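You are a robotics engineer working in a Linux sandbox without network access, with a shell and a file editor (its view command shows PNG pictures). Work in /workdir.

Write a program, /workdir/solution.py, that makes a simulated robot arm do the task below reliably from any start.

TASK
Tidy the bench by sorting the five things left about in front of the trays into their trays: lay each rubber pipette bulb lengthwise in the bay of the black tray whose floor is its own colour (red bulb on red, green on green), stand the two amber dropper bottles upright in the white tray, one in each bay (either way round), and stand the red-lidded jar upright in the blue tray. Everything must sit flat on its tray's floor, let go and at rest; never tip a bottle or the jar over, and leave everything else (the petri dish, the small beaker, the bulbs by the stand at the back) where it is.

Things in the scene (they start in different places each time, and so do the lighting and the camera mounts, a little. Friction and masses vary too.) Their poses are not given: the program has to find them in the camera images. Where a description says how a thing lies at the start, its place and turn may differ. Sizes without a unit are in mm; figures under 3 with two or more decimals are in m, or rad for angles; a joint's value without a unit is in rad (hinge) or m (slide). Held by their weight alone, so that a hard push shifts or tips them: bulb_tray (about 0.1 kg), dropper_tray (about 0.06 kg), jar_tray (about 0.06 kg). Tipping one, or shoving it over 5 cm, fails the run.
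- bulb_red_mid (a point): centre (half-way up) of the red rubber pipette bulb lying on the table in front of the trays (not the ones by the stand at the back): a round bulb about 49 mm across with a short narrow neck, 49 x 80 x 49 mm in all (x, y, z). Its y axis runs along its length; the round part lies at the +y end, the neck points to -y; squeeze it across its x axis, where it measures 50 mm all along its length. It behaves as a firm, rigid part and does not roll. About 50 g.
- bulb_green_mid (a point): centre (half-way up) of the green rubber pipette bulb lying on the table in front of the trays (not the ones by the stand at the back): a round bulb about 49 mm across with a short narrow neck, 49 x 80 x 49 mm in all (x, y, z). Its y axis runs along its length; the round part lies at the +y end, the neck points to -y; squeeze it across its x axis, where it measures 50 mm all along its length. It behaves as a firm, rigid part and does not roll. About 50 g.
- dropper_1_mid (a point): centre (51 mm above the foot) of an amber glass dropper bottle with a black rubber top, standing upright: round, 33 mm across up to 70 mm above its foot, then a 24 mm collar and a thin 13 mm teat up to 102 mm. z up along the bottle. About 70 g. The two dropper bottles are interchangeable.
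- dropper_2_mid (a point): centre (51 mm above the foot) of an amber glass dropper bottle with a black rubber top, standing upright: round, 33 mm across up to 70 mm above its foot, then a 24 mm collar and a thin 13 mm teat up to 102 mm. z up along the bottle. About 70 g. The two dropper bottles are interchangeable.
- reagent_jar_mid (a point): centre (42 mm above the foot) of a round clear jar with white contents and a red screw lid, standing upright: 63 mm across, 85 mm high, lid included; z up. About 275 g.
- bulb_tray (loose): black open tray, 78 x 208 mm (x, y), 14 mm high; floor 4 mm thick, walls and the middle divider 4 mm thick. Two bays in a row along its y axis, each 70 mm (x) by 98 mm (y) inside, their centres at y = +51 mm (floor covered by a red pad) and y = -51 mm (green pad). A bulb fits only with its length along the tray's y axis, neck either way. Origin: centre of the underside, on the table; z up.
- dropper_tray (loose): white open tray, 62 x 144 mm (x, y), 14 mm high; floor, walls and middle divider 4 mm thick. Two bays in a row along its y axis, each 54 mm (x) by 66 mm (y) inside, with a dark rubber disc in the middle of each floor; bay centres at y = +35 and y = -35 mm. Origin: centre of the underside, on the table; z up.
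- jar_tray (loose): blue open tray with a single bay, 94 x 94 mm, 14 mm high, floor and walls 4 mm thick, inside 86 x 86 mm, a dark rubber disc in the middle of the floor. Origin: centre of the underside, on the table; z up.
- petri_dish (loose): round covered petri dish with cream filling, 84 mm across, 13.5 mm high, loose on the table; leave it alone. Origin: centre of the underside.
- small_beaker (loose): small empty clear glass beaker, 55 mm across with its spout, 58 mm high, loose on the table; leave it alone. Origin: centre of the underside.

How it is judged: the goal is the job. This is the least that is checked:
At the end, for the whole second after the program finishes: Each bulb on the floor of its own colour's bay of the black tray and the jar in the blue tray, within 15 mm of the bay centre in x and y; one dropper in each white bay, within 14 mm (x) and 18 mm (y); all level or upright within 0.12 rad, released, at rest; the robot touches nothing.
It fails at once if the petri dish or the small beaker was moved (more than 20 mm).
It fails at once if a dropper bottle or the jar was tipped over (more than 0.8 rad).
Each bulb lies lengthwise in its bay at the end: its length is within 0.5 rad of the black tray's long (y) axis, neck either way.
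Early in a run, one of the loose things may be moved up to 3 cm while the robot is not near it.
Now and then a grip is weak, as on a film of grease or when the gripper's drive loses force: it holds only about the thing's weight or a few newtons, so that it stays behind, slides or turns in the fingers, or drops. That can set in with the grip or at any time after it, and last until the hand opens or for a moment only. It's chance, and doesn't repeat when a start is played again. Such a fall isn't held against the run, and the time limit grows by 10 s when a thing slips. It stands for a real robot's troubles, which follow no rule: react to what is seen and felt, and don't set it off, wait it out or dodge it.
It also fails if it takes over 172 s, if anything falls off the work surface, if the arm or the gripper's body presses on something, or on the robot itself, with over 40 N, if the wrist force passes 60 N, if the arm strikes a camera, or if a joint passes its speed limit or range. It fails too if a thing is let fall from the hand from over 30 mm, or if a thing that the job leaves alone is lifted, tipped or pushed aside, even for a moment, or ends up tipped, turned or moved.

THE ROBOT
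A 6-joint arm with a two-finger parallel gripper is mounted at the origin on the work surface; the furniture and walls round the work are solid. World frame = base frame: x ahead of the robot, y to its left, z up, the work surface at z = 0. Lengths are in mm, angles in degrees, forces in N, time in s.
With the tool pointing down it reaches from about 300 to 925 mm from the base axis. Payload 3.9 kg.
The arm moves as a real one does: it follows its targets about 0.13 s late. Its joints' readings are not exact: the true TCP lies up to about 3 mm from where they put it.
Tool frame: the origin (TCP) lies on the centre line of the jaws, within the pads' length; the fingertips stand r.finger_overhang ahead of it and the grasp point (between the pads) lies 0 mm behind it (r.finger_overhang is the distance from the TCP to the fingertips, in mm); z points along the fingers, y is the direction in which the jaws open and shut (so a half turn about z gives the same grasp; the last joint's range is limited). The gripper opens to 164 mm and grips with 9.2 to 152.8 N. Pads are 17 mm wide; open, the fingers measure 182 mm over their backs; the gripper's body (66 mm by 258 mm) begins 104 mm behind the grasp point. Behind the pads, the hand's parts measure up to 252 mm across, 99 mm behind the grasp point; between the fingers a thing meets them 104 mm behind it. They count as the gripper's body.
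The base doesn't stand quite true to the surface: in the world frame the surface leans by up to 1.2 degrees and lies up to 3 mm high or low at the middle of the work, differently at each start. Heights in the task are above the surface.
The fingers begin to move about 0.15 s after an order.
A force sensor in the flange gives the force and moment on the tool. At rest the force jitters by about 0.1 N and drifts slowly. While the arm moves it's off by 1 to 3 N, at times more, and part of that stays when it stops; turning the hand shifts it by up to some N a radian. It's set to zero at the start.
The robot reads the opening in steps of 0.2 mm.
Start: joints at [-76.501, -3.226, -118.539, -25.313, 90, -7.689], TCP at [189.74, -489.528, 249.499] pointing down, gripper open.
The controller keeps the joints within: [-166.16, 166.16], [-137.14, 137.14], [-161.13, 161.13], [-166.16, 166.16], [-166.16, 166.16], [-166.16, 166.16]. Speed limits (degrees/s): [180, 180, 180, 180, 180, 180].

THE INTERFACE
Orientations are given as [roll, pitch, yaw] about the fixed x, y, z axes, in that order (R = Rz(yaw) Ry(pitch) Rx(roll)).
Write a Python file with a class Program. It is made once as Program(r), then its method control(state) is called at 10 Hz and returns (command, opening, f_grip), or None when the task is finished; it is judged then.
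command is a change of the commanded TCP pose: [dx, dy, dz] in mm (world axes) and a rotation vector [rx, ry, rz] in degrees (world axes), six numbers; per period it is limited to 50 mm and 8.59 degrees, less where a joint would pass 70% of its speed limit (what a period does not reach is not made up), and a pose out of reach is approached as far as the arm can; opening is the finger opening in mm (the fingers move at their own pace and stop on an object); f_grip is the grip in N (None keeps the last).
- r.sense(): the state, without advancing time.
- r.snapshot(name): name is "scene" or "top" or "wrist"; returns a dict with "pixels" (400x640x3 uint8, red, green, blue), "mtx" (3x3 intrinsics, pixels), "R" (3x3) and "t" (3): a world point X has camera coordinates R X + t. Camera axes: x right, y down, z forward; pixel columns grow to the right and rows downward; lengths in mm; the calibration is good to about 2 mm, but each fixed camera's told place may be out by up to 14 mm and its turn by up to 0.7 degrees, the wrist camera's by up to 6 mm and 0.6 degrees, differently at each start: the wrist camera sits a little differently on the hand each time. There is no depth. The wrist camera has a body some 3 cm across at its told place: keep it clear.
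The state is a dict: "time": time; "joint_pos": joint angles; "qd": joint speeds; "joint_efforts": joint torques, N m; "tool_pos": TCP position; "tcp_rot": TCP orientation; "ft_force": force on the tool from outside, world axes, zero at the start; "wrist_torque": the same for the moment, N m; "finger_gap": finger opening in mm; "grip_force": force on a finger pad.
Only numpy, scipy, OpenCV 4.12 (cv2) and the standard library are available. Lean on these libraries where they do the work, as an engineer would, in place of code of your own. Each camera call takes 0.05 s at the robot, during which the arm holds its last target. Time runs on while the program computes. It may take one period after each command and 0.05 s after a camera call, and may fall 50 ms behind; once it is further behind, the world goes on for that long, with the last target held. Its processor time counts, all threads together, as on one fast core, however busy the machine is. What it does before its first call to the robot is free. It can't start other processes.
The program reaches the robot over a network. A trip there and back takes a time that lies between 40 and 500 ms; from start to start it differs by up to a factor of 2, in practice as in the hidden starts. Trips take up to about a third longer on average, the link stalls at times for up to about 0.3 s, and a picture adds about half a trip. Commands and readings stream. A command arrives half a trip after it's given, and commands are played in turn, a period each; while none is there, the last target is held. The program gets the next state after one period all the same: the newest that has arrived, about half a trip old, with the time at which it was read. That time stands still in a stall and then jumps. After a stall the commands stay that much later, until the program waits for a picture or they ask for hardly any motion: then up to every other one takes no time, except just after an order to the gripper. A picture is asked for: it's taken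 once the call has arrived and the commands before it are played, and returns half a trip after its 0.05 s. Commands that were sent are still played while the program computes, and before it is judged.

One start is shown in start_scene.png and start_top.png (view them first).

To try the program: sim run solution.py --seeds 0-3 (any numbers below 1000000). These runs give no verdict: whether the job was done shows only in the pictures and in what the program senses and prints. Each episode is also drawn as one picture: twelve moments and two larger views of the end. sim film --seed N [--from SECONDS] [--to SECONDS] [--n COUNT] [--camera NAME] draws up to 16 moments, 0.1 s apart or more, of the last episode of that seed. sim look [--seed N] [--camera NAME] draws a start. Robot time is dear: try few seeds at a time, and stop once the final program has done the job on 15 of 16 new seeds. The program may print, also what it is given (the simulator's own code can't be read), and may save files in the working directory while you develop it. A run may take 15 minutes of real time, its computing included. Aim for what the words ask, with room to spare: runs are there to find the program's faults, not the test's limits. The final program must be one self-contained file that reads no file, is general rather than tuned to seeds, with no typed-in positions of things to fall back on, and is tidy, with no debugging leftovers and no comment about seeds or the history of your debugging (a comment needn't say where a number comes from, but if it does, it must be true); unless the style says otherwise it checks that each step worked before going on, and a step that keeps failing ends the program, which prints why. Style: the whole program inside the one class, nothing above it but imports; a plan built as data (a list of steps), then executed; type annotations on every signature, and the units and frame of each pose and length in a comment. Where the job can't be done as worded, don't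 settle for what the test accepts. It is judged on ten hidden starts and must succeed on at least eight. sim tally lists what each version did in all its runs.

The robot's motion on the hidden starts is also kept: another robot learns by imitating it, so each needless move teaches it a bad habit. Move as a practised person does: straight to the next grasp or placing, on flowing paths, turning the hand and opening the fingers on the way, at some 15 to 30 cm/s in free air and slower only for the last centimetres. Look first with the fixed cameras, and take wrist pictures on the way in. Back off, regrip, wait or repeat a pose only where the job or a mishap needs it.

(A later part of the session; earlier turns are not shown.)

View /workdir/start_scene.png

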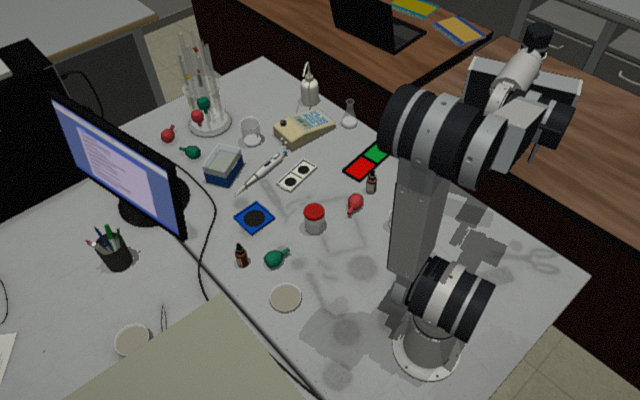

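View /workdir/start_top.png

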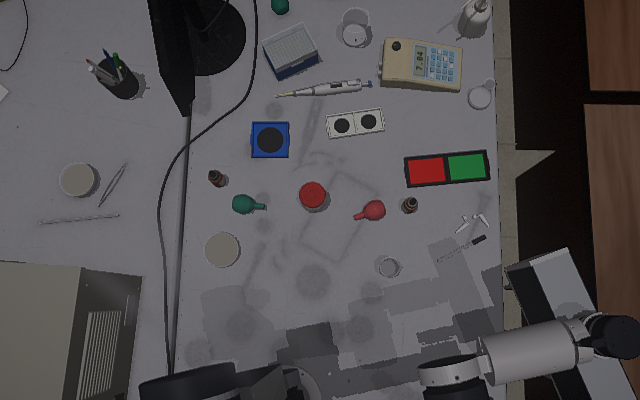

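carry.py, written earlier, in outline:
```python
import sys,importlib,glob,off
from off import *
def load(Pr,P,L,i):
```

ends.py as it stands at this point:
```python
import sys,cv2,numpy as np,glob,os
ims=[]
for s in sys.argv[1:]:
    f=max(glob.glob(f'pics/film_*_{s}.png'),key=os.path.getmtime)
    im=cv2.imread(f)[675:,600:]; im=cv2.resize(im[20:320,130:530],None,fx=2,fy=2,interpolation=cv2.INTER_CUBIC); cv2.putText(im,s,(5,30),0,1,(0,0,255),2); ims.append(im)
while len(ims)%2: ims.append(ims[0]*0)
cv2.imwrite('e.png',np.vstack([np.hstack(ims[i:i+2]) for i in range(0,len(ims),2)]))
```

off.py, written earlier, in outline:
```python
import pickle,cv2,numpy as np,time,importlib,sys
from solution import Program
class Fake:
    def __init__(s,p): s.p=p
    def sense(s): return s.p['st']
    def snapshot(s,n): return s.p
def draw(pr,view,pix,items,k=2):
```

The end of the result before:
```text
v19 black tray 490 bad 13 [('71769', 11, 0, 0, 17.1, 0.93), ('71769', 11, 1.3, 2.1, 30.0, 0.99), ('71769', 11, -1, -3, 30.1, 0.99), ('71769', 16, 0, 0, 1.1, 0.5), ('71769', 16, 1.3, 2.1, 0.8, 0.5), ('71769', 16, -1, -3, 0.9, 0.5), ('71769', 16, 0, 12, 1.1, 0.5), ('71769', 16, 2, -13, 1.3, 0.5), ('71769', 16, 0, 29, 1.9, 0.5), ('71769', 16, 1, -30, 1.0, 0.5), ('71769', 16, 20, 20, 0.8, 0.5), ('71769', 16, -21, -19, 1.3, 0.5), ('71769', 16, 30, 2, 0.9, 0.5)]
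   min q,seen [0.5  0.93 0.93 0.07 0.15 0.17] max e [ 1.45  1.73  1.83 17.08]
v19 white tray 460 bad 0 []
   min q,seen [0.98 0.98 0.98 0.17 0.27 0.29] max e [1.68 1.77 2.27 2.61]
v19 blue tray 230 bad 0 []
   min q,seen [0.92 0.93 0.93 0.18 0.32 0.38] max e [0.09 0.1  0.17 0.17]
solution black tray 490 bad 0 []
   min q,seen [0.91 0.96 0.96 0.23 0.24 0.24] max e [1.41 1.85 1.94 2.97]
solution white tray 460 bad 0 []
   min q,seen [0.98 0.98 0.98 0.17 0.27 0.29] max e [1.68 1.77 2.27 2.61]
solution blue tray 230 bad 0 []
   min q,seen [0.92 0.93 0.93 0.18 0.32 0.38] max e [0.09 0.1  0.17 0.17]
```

```bash
cd /workdir && python3 - <<'E'
from carry import *
for f in sorted(glob.glob('d/r*.pkl')):
    P,L=pickle.load(open(f,'rb'))
    for i,p in enumerate(P):
        if i>2 and p['name']=='top' and 'm' in p and not p['held'] and '92803' not in f:
            pr,v,prev=load(Program,P,L,i)
            for t,b in zip(pr.things[:2],pr.bays): t.bay=b
            m=pr._follow(v,pr.trays[0],40); d=(m.spot-pr.trays[0].spot)[:2]; pr.trays[0].spot=m.spot; o=[]
            for t in pr.things[:2]:
                k=pr._follow(v,t,40); o.append(((k.spot-pr._bay_spot(t.bay))[:2].round(1),round(float(k.quality),2),bool(k.flat)))
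            print(f[3:-4],round(float(m.quality),2),m.seen,d,o)
E
awk 'length>120' solution.py; python3 -m pyflakes solution.py 2>/dev/null; sim run solution.py --seeds 60-65 | grep -v drawn && python3 ends.py 60 61 62 63 64 65
```

View /workdir/e.png

```text
10798 0.95 0.7875 [-0.12 -0.29] [(array([ 2.6, -0.5]), 0.83, True), (array([ 1.3, -1.1]), 1.0, True)]
12514 0.98 0.75 [1.66 1.54] [(array([ 0.9, -2.8]), 0.98, True), (array([ 1.6, -0.4]), 1.0, True)]
16779 0.99 0.7875 [0.96 2.19] [(array([ 1.9, -4.7]), 0.99, True), (array([ 2.6, -2. ]), 1.0, True)]
18678 0.96 0.75 [-1.12  0.65] [(array([1.7, 2.5]), 0.77, True), (array([ 1.7, -2.4]), 0.97, True)]
29011 1.0 0.725 [0.07 1.84] [(array([ 3.2, -2.4]), 0.99, True), (array([ 4.2, -4.6]), 1.0, True)]
34849 0.97 0.75 [-3.38  1.16] [(array([ 0.4, -1.4]), 0.92, True), (array([ 2.7, -4. ]), 0.96, True)]
35375 0.98 0.8125 [-0.07  0.73] [(array([ 1.6, -1.5]), 0.92, True), (array([ 2.5, -3.5]), 1.0, True)]
39389 0.98 0.8125 [0.06 1.41] [(array([1.9, 2.1]), 0.99, True), (array([ 2.9, -0.3]), 1.0, True)]
40739 0.97 0.8125 [-0.19  1.04] [(array([-0.4, -0.4]), 0.92, True), (array([ 2.9, -2.5]), 0.92, True)]
41595 0.99 0.8 [-0.39 -0.54] [(array([1.3, 1.6]), 0.99, True), (array([1.9, 1. ]), 1.0, True)]
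45020 0.96 0.75 [3.41 0.12] [(array([2.6, 0.8]), 0.97, True), (array([ 1.7, -3.9]), 0.94, True)]
49908 0.99 0.7875 [ 0.29 -0.87] [(array([1.8, 3.2]), 0.98, True), (array([ 2.4, -0.4]), 1.0, True)]
53509 0.99 0.725 [-0.13  0.54] [(array([ 2.6, -2.9]), 0.98, True), (array([ 1.1, -4.7]), 1.0, True)]
53762 0.95 0.7375 [2.91 3.53] [(array([ 0.5, -2.1]), 0.98, True), (array([ 0.3, -3.1]), 1.0, True)]
57299 1.0 0.7625 [-0.99 -0.61] [(array([2.5, 2.5]), 0.98, True), (array([1.5, 1.7]), 1.0, True)]
67992 0.99 0.7625 [ 0.23 -1.64] [(array([2.5, 0.9]), 0.95, True), (array([2.2, 1.3]), 1.0, True)]
71769 0.99 0.75 [ -0.5  -16.11] [(array([ 2.2, -2.8]), 1.0, True), (array([ 3.6, 14.1]), 1.0, True)]
71769 0.97 0.7875 [ 1.62 -0.47] [(array([-0.4, -2. ]), 0.98, True), (array([1.4, 9.8]), 1.0, True)]
71924 0.99 0.775 [0.06 1.22] [(array([ 1.3, -2.5]), 0.97, True), (array([ 0.3, -2.8]), 1.0, True)]
7477 0.99 0.75 [-3.25  4.04] [(array([ 1.8, -3.6]), 0.95, True), (array([ 1.7, -4.1]), 1.0, True)]
75818 0.99 0.7375 [0.01 1.56] [(array([ 2.5, -3.2]), 0.96, True), (array([ 3.2, -3.1]), 1.0, True)]
79930 0.96 0.775 [ 0.11 -0.56] [(array([ 3.8, -1. ]), 0.96, True), (array([ 3.5, -2.3]), 0.98, True)]
90779 0.99 0.7125 [1.2  0.96] [(array([ 2.5, -2.6]), 0.98, True), (array([ 3.7, -0.3]), 1.0, True)]
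94926 0.99 0.7375 [-0.56 -0.33] [(array([1.8, 3.4]), 0.98, True), (array([ 2.9, -0.8]), 1.0, True)]
seed 60: ran (45.53 s, 0.52 s of it while the program computed)
  peaks (forces smoothed over 0.04 s; joint_speed as a share of its limit): {'wrist_N': 18.22, 'joint_speed': 0.38}
  printed:
    Done: all five things have been seen in their bays.
seed 61: ran (40.03 s, 0.5 s of it while the program computed)
  peaks (forces smoothed over 0.04 s; joint_speed as a share of its limit): {'wrist_N': 14.81, 'joint_speed': 0.42}
  printed:
    Done: all five things have been seen in their bays.
seed 62: ran (46.28 s, 0.49 s of it while the program computed)
  peaks (forces smoothed over 0.04 s; joint_speed as a share of its limit): {'wrist_N': 25.75, 'joint_speed': 0.4}
  printed:
    At 35.9 s the green bulb slipped in the fingers.
    Done: all five things have been seen in their bays.
seed 63: ran (40.72 s, 0.49 s of it while the program computed)
  peaks (forces smoothed over 0.04 s; joint_speed as a share of its limit): {'wrist_N': 15.0, 'joint_speed': 0.33}
  printed:
    Done: all five things have been seen in their bays.
seed 64: ran (45.63 s, 0.47 s of it while the program computed)
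  peaks (forces smoothed over 0.04 s; joint_speed as a share of its limit): {'wrist_N': 22.0, 'joint_speed': 0.47}
  printed:
    At 11.5 s the green bulb slipped in the fingers.
    Done: all five things have been seen in their bays.
seed 65: ran (41.53 s, 0.43 s of it while the program computed)
  peaks (forces smoothed over 0.04 s; joint_speed as a share of its limit): {'wrist_N': 15.07, 'joint_speed': 0.36}
  printed:
    Done: all five things have been seen in their bays.
6 run
```

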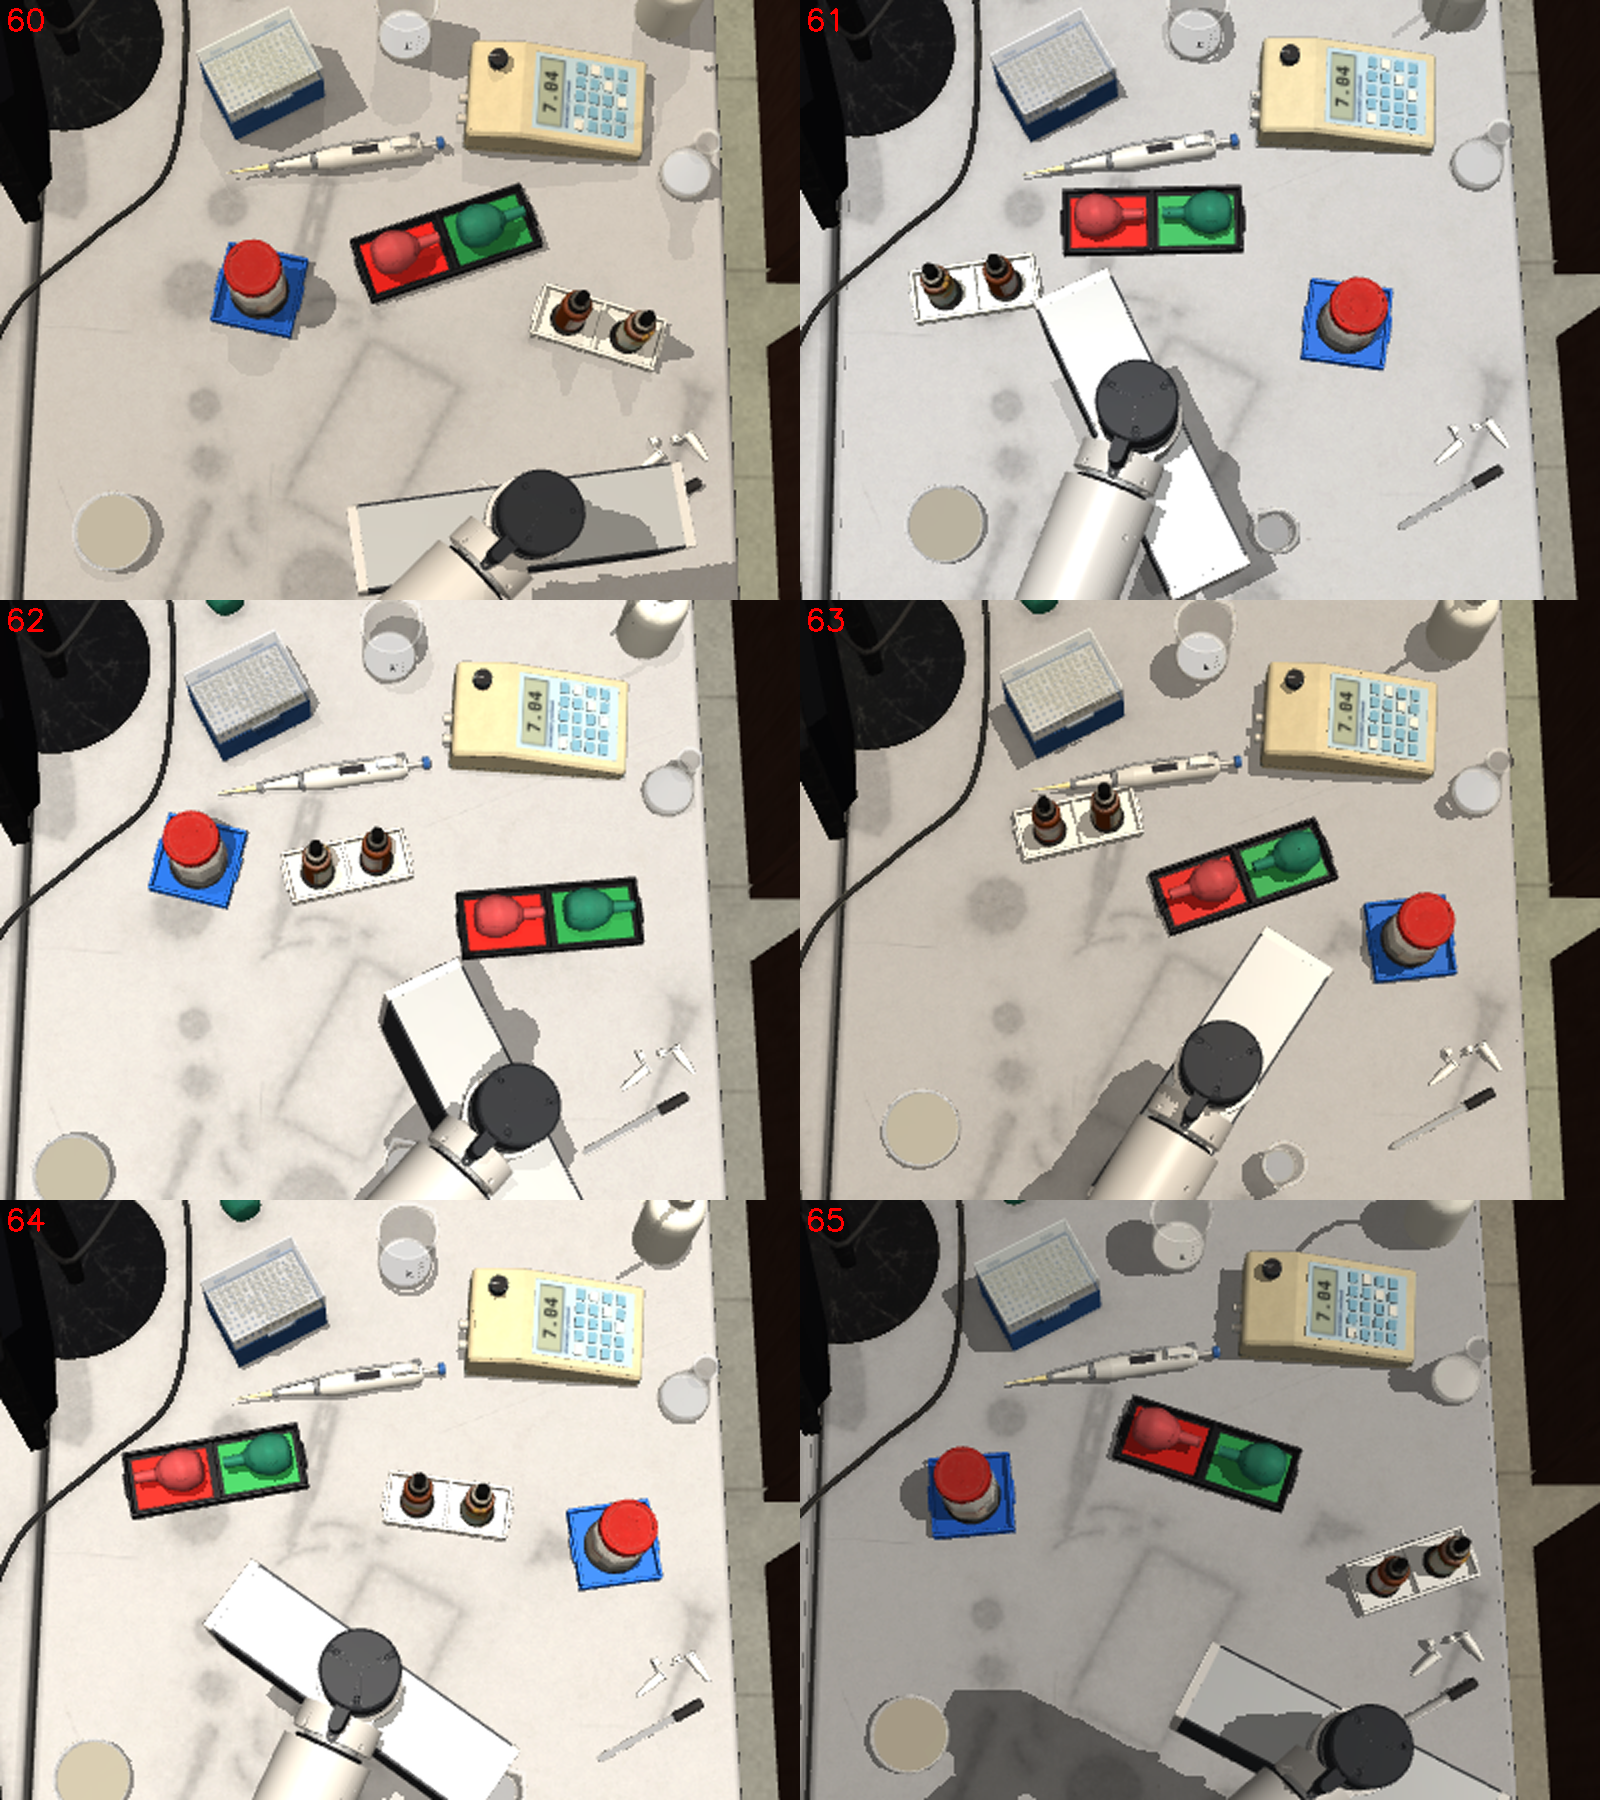

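```bash
cd /workdir && sim run solution.py --seeds 66-70 | grep -v drawn && python3 ends.py 66 67 68 69 70
```

View /workdir/e.png

```text
seed 66: ran (43.56 s, 0.48 s of it while the program computed)
  peaks (forces smoothed over 0.04 s; joint_speed as a share of its limit): {'wrist_N': 18.69, 'joint_speed': 0.37}
  printed:
    Done: all five things have been seen in their bays.
seed 67: ran (40.73 s, 0.47 s of it while the program computed)
  peaks (forces smoothed over 0.04 s; joint_speed as a share of its limit): {'wrist_N': 14.26, 'joint_speed': 0.34}
  printed:
    Done: all five things have been seen in their bays.
seed 68: ran (42.19 s, 0.49 s of it while the program computed)
  peaks (forces smoothed over 0.04 s; joint_speed as a share of its limit): {'wrist_N': 17.49, 'joint_speed': 0.37}
  printed:
    Done: all five things have been seen in their bays.
seed 69: ran (41.53 s, 0.47 s of it while the program computed)
  peaks (forces smoothed over 0.04 s; joint_speed as a share of its limit): {'wrist_N': 15.89, 'joint_speed': 0.42}
  printed:
    At 5.2 s the red bulb slipped in the fingers.
    Done: all five things have been seen in their bays.
seed 70: ran (43.01 s, 0.43 s of it while the program computed)
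  peaks (forces smoothed over 0.04 s; joint_speed as a share of its limit): {'wrist_N': 23.51, 'joint_speed': 0.39}
  printed:
    Done: all five things have been seen in their bays.
5 run
```

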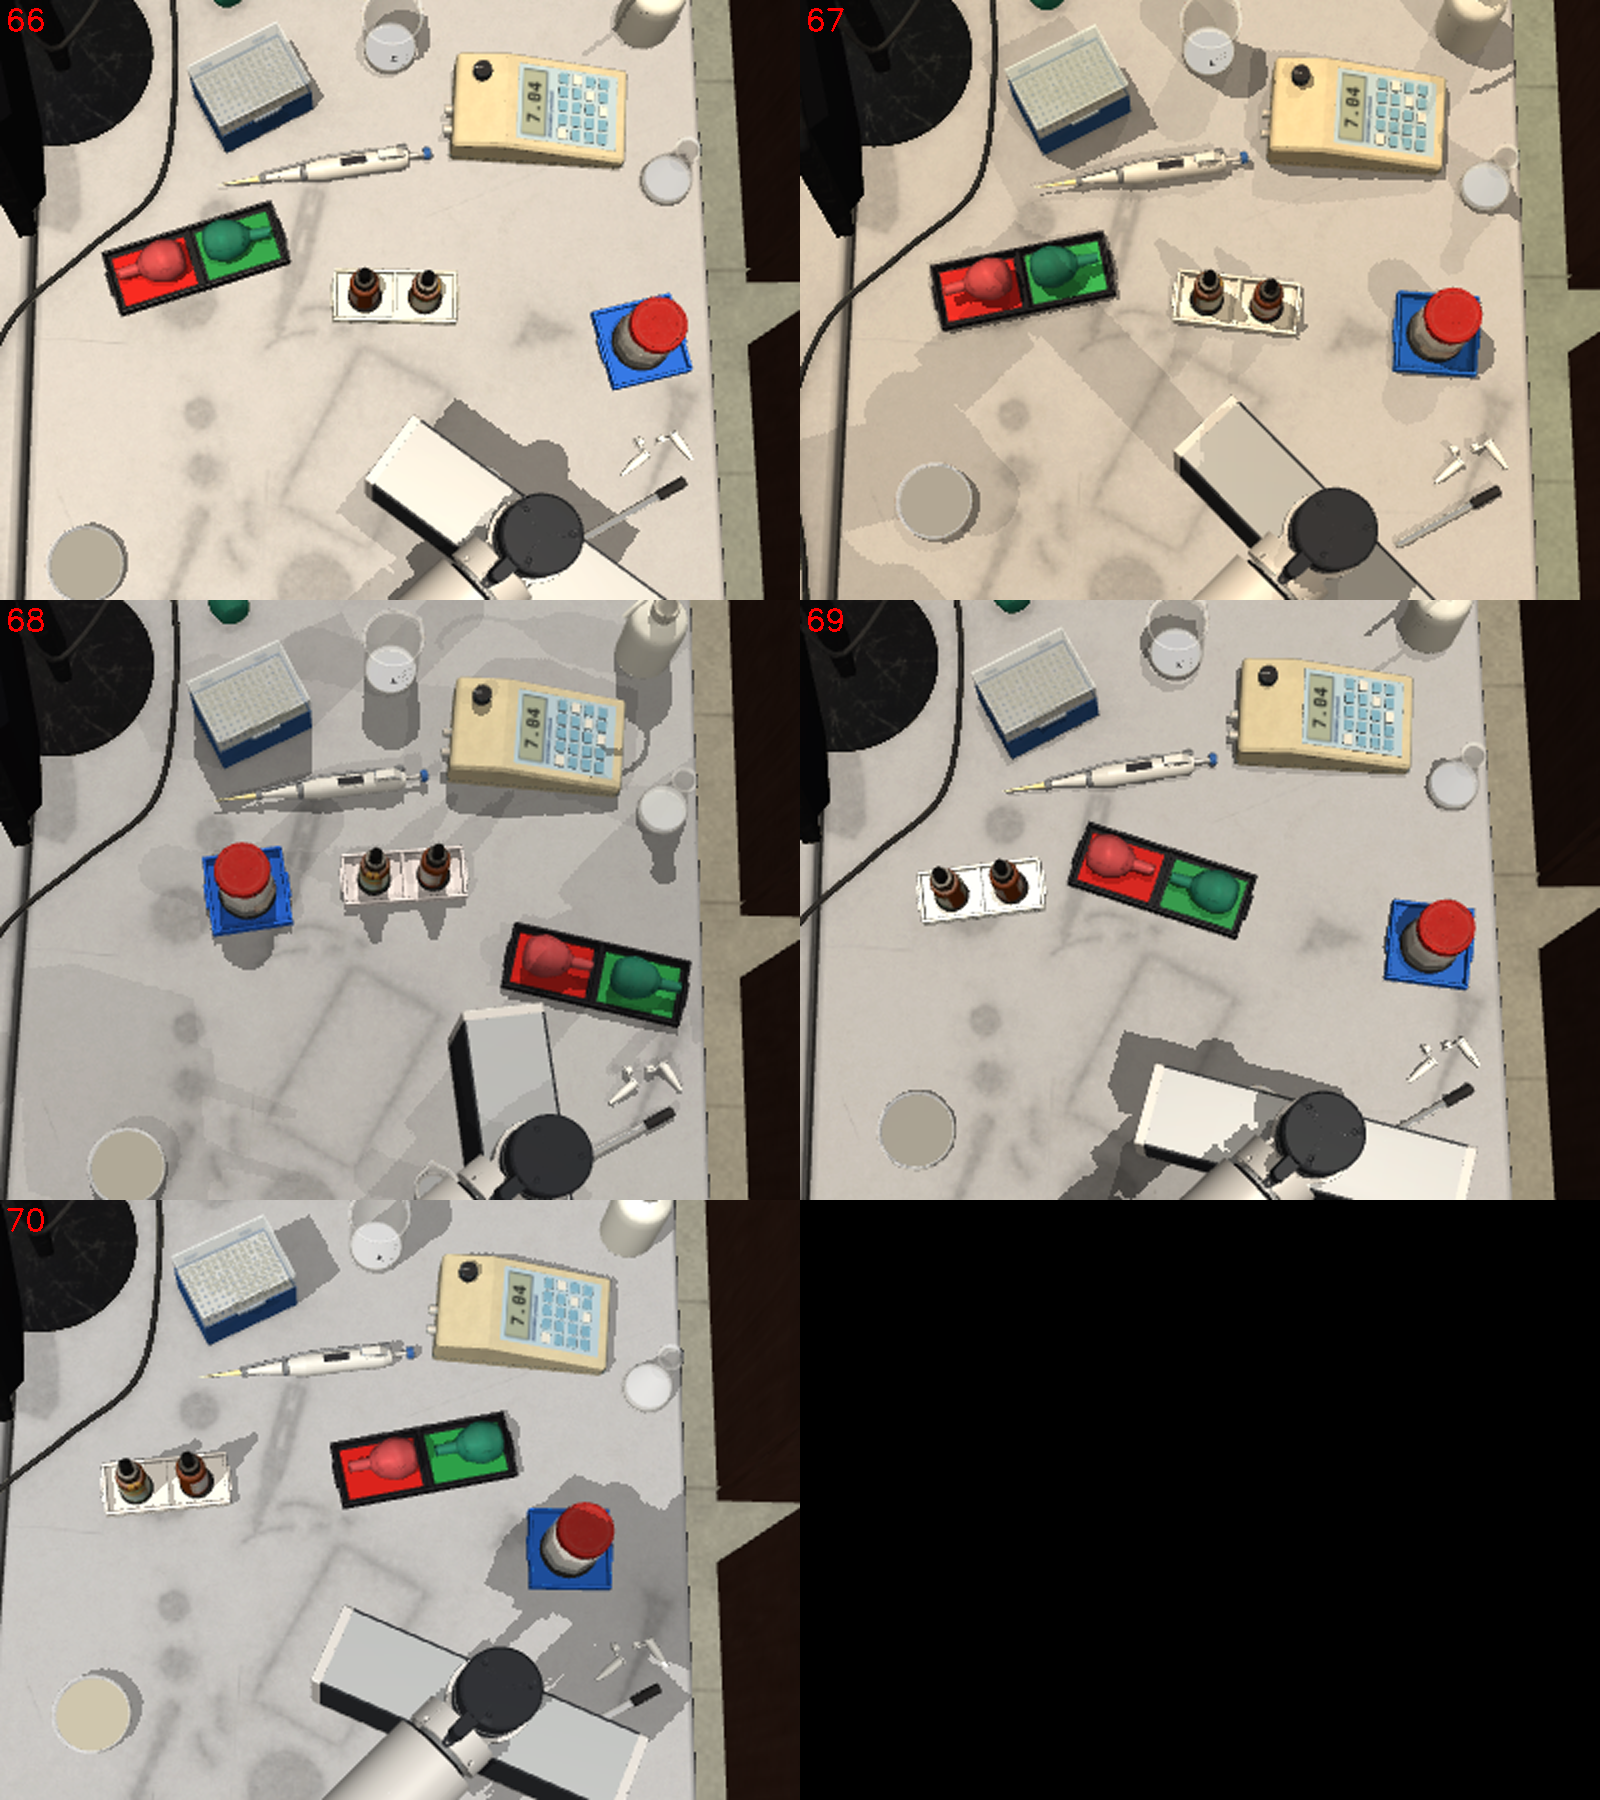

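```bash
cd /workdir && sim run solution.py --seeds 71-75 | grep -v drawn && python3 ends.py 71 72 73 74 75; sim tally | tail -4
```

View /workdir/e.png

```text
seed 71: ran (2.01 s, 0.42 s of it while the program computed)
  peaks (forces smoothed over 0.04 s; joint_speed as a share of its limit): {'wrist_N': 0.06, 'joint_speed': 0.0}
  printed:
    Stopped: cannot find the green bulb
seed 72: ran (41.09 s, 0.49 s of it while the program computed)
  peaks (forces smoothed over 0.04 s; joint_speed as a share of its limit): {'wrist_N': 16.39, 'joint_speed': 0.32}
  printed:
    Done: all five things have been seen in their bays.
seed 73: ran (43.72 s, 0.49 s of it while the program computed)
  peaks (forces smoothed over 0.04 s; joint_speed as a share of its limit): {'wrist_N': 17.55, 'joint_speed': 0.4}
  printed:
    Done: all five things have been seen in their bays.
seed 74: ran (41.28 s, 0.48 s of it while the program computed)
  peaks (forces smoothed over 0.04 s; joint_speed as a share of its limit): {'wrist_N': 13.13, 'joint_speed': 0.42}
  printed:
    Done: all five things have been seen in their bays.
seed 75: ran (42.41 s, 0.44 s of it while the program computed)
  peaks (forces smoothed over 0.04 s; joint_speed as a share of its limit): {'wrist_N': 16.26, 'joint_speed': 0.54}
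  printed:
    Done: all five things have been seen in their bays.
5 run
version 18, solution.py: 6 runs, on seeds 34-39; peak wrist force 21 N, highest fall 0 mm, largest shift of a thing to be left alone 0 mm
version 19, solution.py: 16 runs, on seeds 40-55; peak wrist force 24 N, highest fall 4 mm, largest shift of a thing to be left alone 0 mm
version 20, dev.py: 1 runs, on seeds 51; peak wrist force 18 N, highest fall 4 mm, largest shift of a thing to be left alone 0 mm
version 21, solution.py as it stands: 16 runs, on seeds 60-75; peak wrist force 26 N, highest fall 0 mm, largest shift of a thing to be left alone 0 mm
Traceback (most recent call last):
  File "/workdir/ends.py", line 4, in <module>
    f=max(glob.glob(f'pics/film_*_{s}.png'),key=os.path.getmtime)
ValueError: max() iterable argument is empty
```

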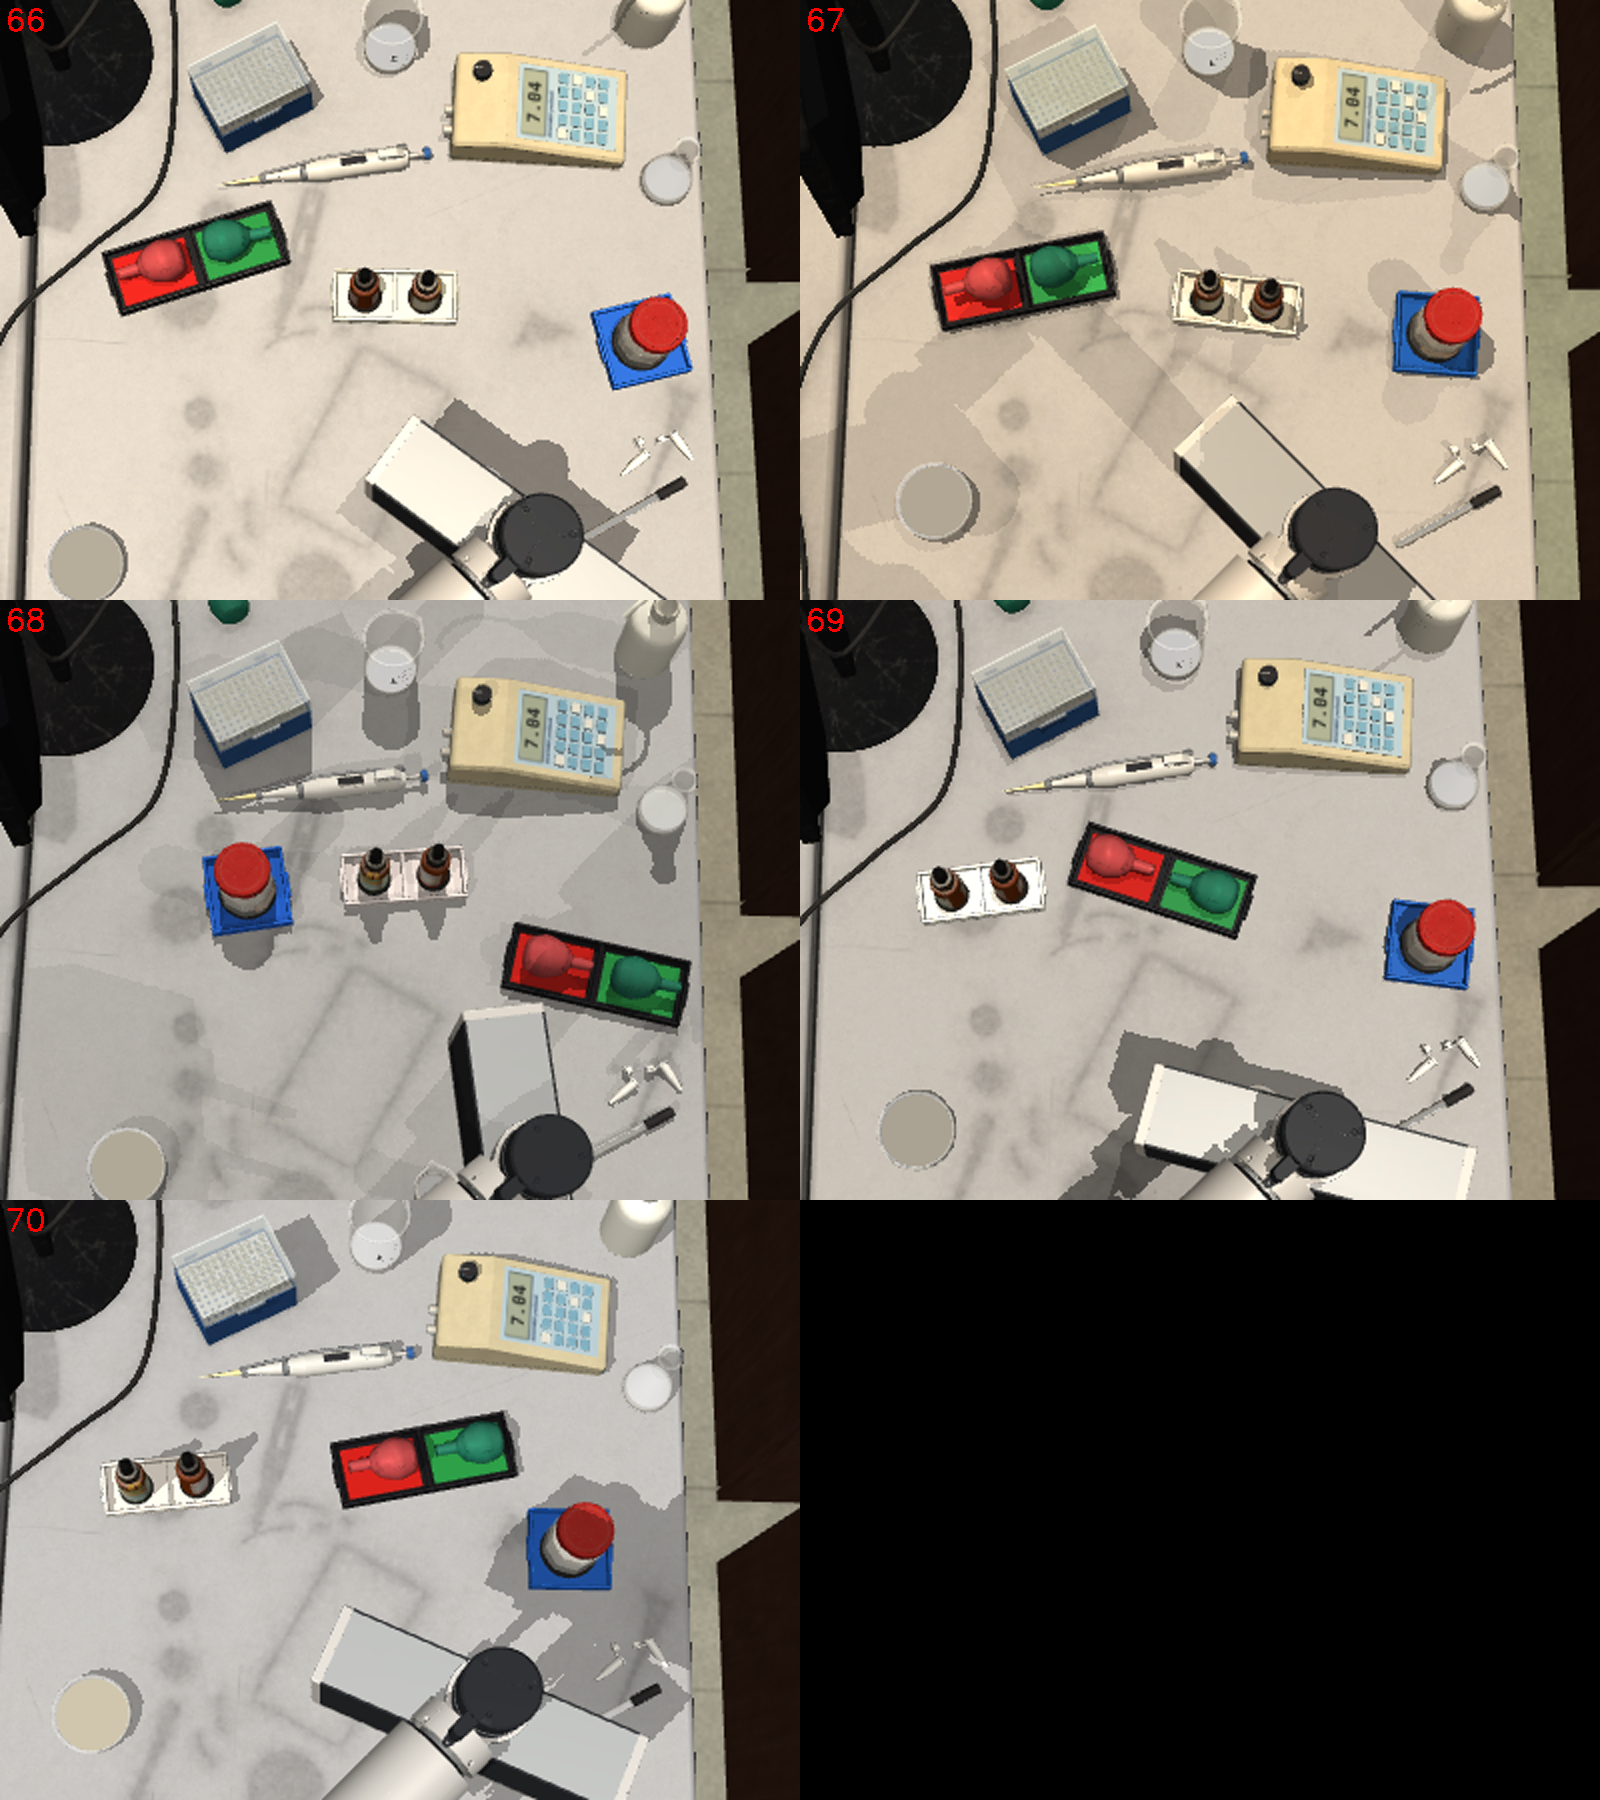

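```bash
cd /workdir && python3 ends.py 72 73 74 75; cat > grab.py <<'E'
import pickle,os
class Program:
    def __init__(s,r):
        d=dict(r.snapshot('top'),name='top',st=r.sense()); pickle.dump(d,open(f"d/top{int(d['pixels'].sum())%100000}.pkl",'wb'))
    def control(s,st): return None
E
sim run grab.py --seeds 71 | head -3; python3 - <<'E'
from off import *
import glob
p=pickle.load(open(glob.glob('d/top*.pkl')[0],'rb'))
for c in ((-9,2,7,-.5,0),Program.GREEN_RUBBER):
    pr=Program(Fake(p)); it=pr.things[1]; it.look.outline[:,6:]=c; it.look.ring[:,6:]=c; v=pr._picture('top'); m=pr._search(v,it,[]); print(c,m.spot,m.quality)
    places=pr._grid(pr.WORK_X,pr.WORK_Y,[0]); r=pr._rate_all(v,it,it.look.ring,places,5); o=np.argsort(-r)[:100]; print(r[o[[0,50,99]]],np.unique((places[o,:2]/60).round()*60,axis=0,return_counts=True))
cv2.imwrite('m.png',cv2.resize(p['pixels'][...,::-1],None,fx=2,fy=2))
E
```

View /workdir/e.png

View /workdir/m.png

```text
seed 71: ran (1.58 s)
  peaks (forces smoothed over 0.04 s; joint_speed as a share of its limit): {'wrist_N': 0.06, 'joint_speed': 0.0}
1 run
(-9, 2, 7, -0.5, 0) [ 424.46 -146.27    5.54] 0.6812688509623209
[8.18 4.85 4.26] (array([[ 420., -120.],
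       [ 540., -360.],
       [ 600., -120.],
       [ 660., -180.],
       [ 660., -120.],
       [ 660.,  -60.],
       [ 720., -480.],
       [ 720., -180.],
       [ 720., -120.],
       [ 720.,  -60.],
       [ 780., -360.]]), array([16, 16,  5,  4,  7,  9,  2,  9, 21,  8,  3]))
(-14, -4, 18, -2, 0) [ 424.53 -146.35    5.54] 0.7426039377848307
[8.75 5.22 4.58] (array([[ 420., -120.],
       [ 540., -360.],
       [ 600., -120.],
       [ 660., -180.],
       [ 660., -120.],
       [ 660.,  -60.],
       [ 720., -480.],
       [ 720., -180.],
       [ 720., -120.],
       [ 720.,  -60.],
       [ 780., -360.],
       [ 780.,    0.]]), array([20,  1,  7,  4,  9,  7, 11,  8, 19,  7,  6,  1]))
```

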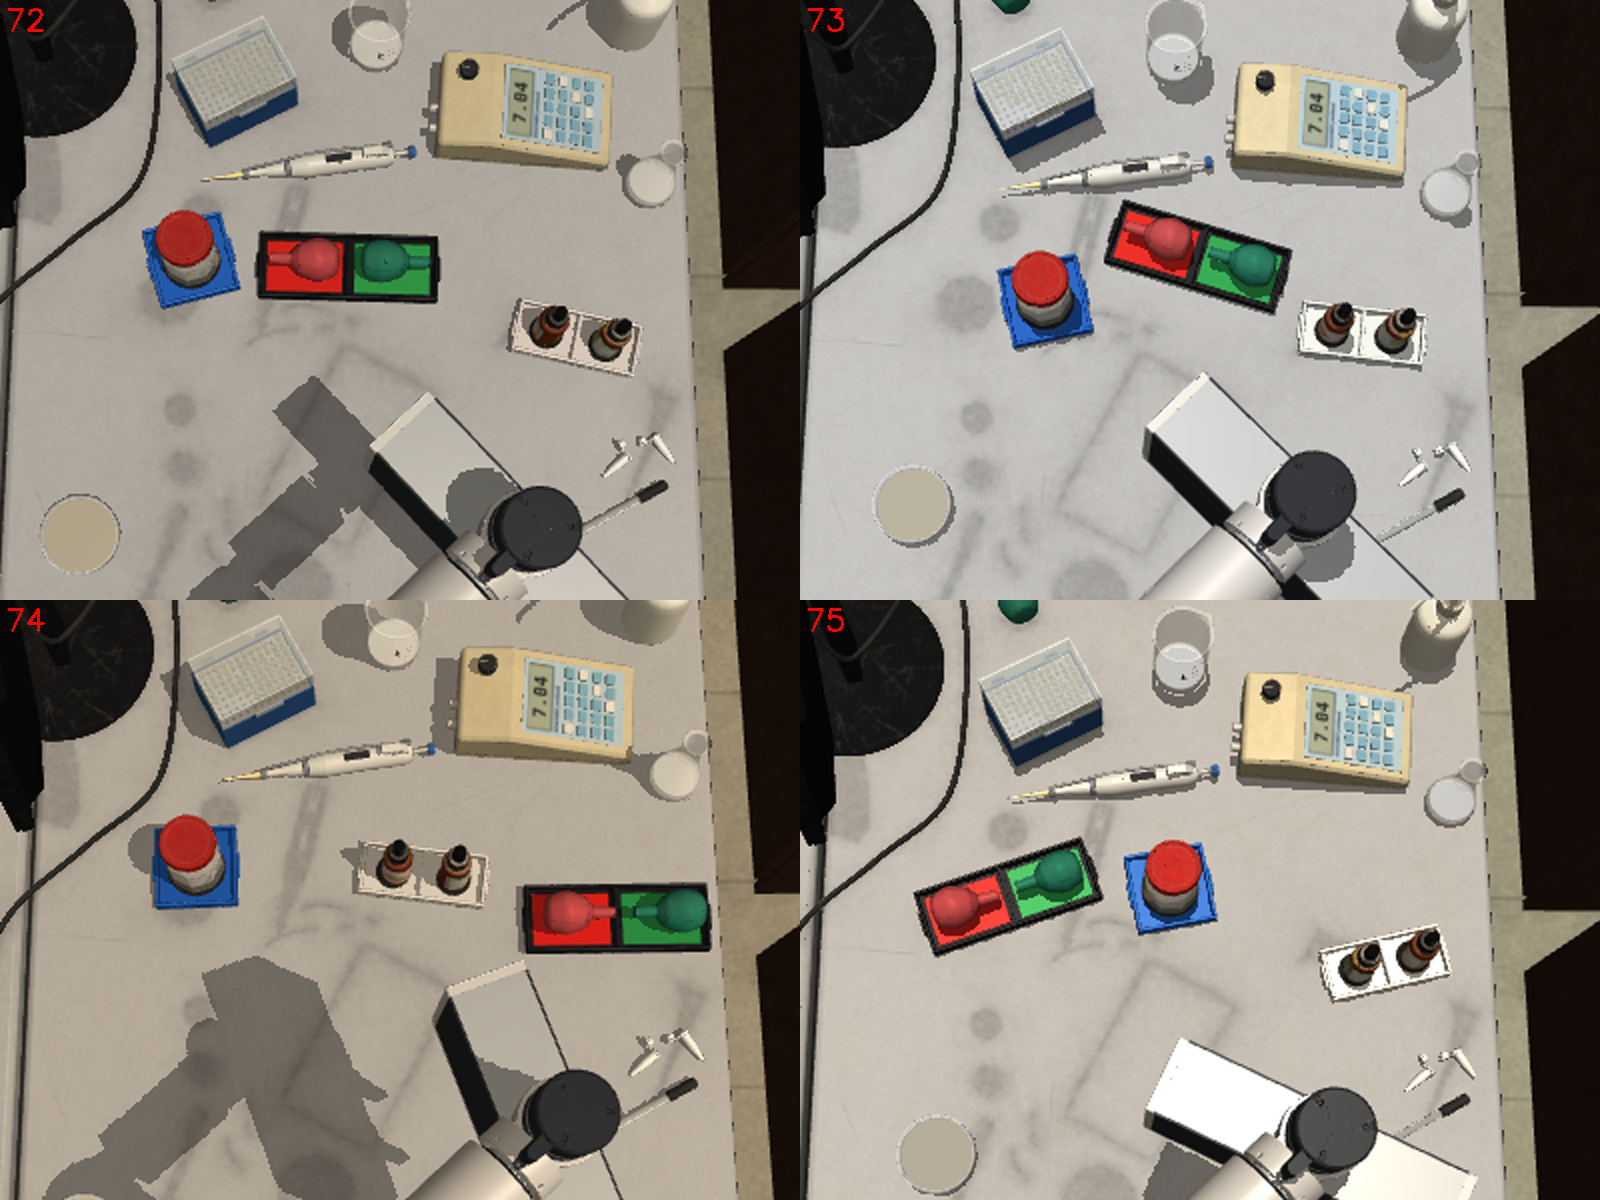

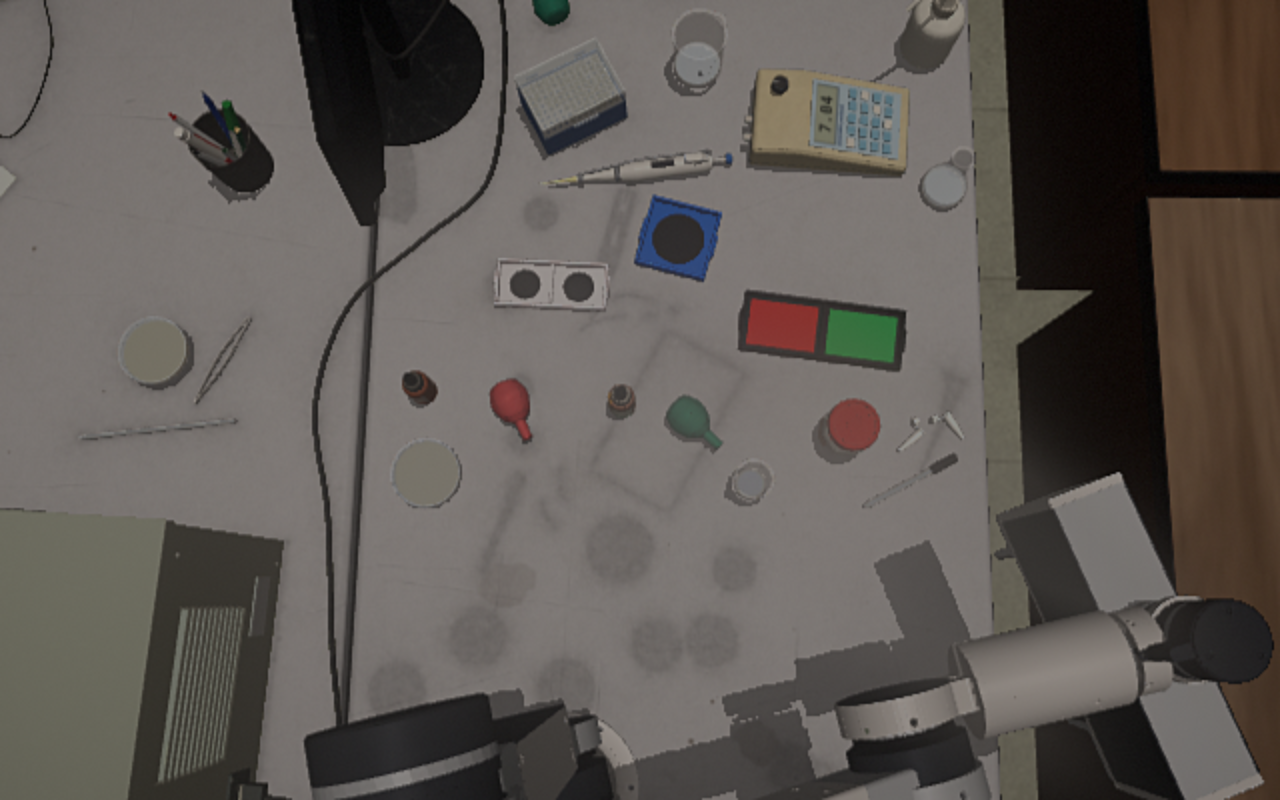

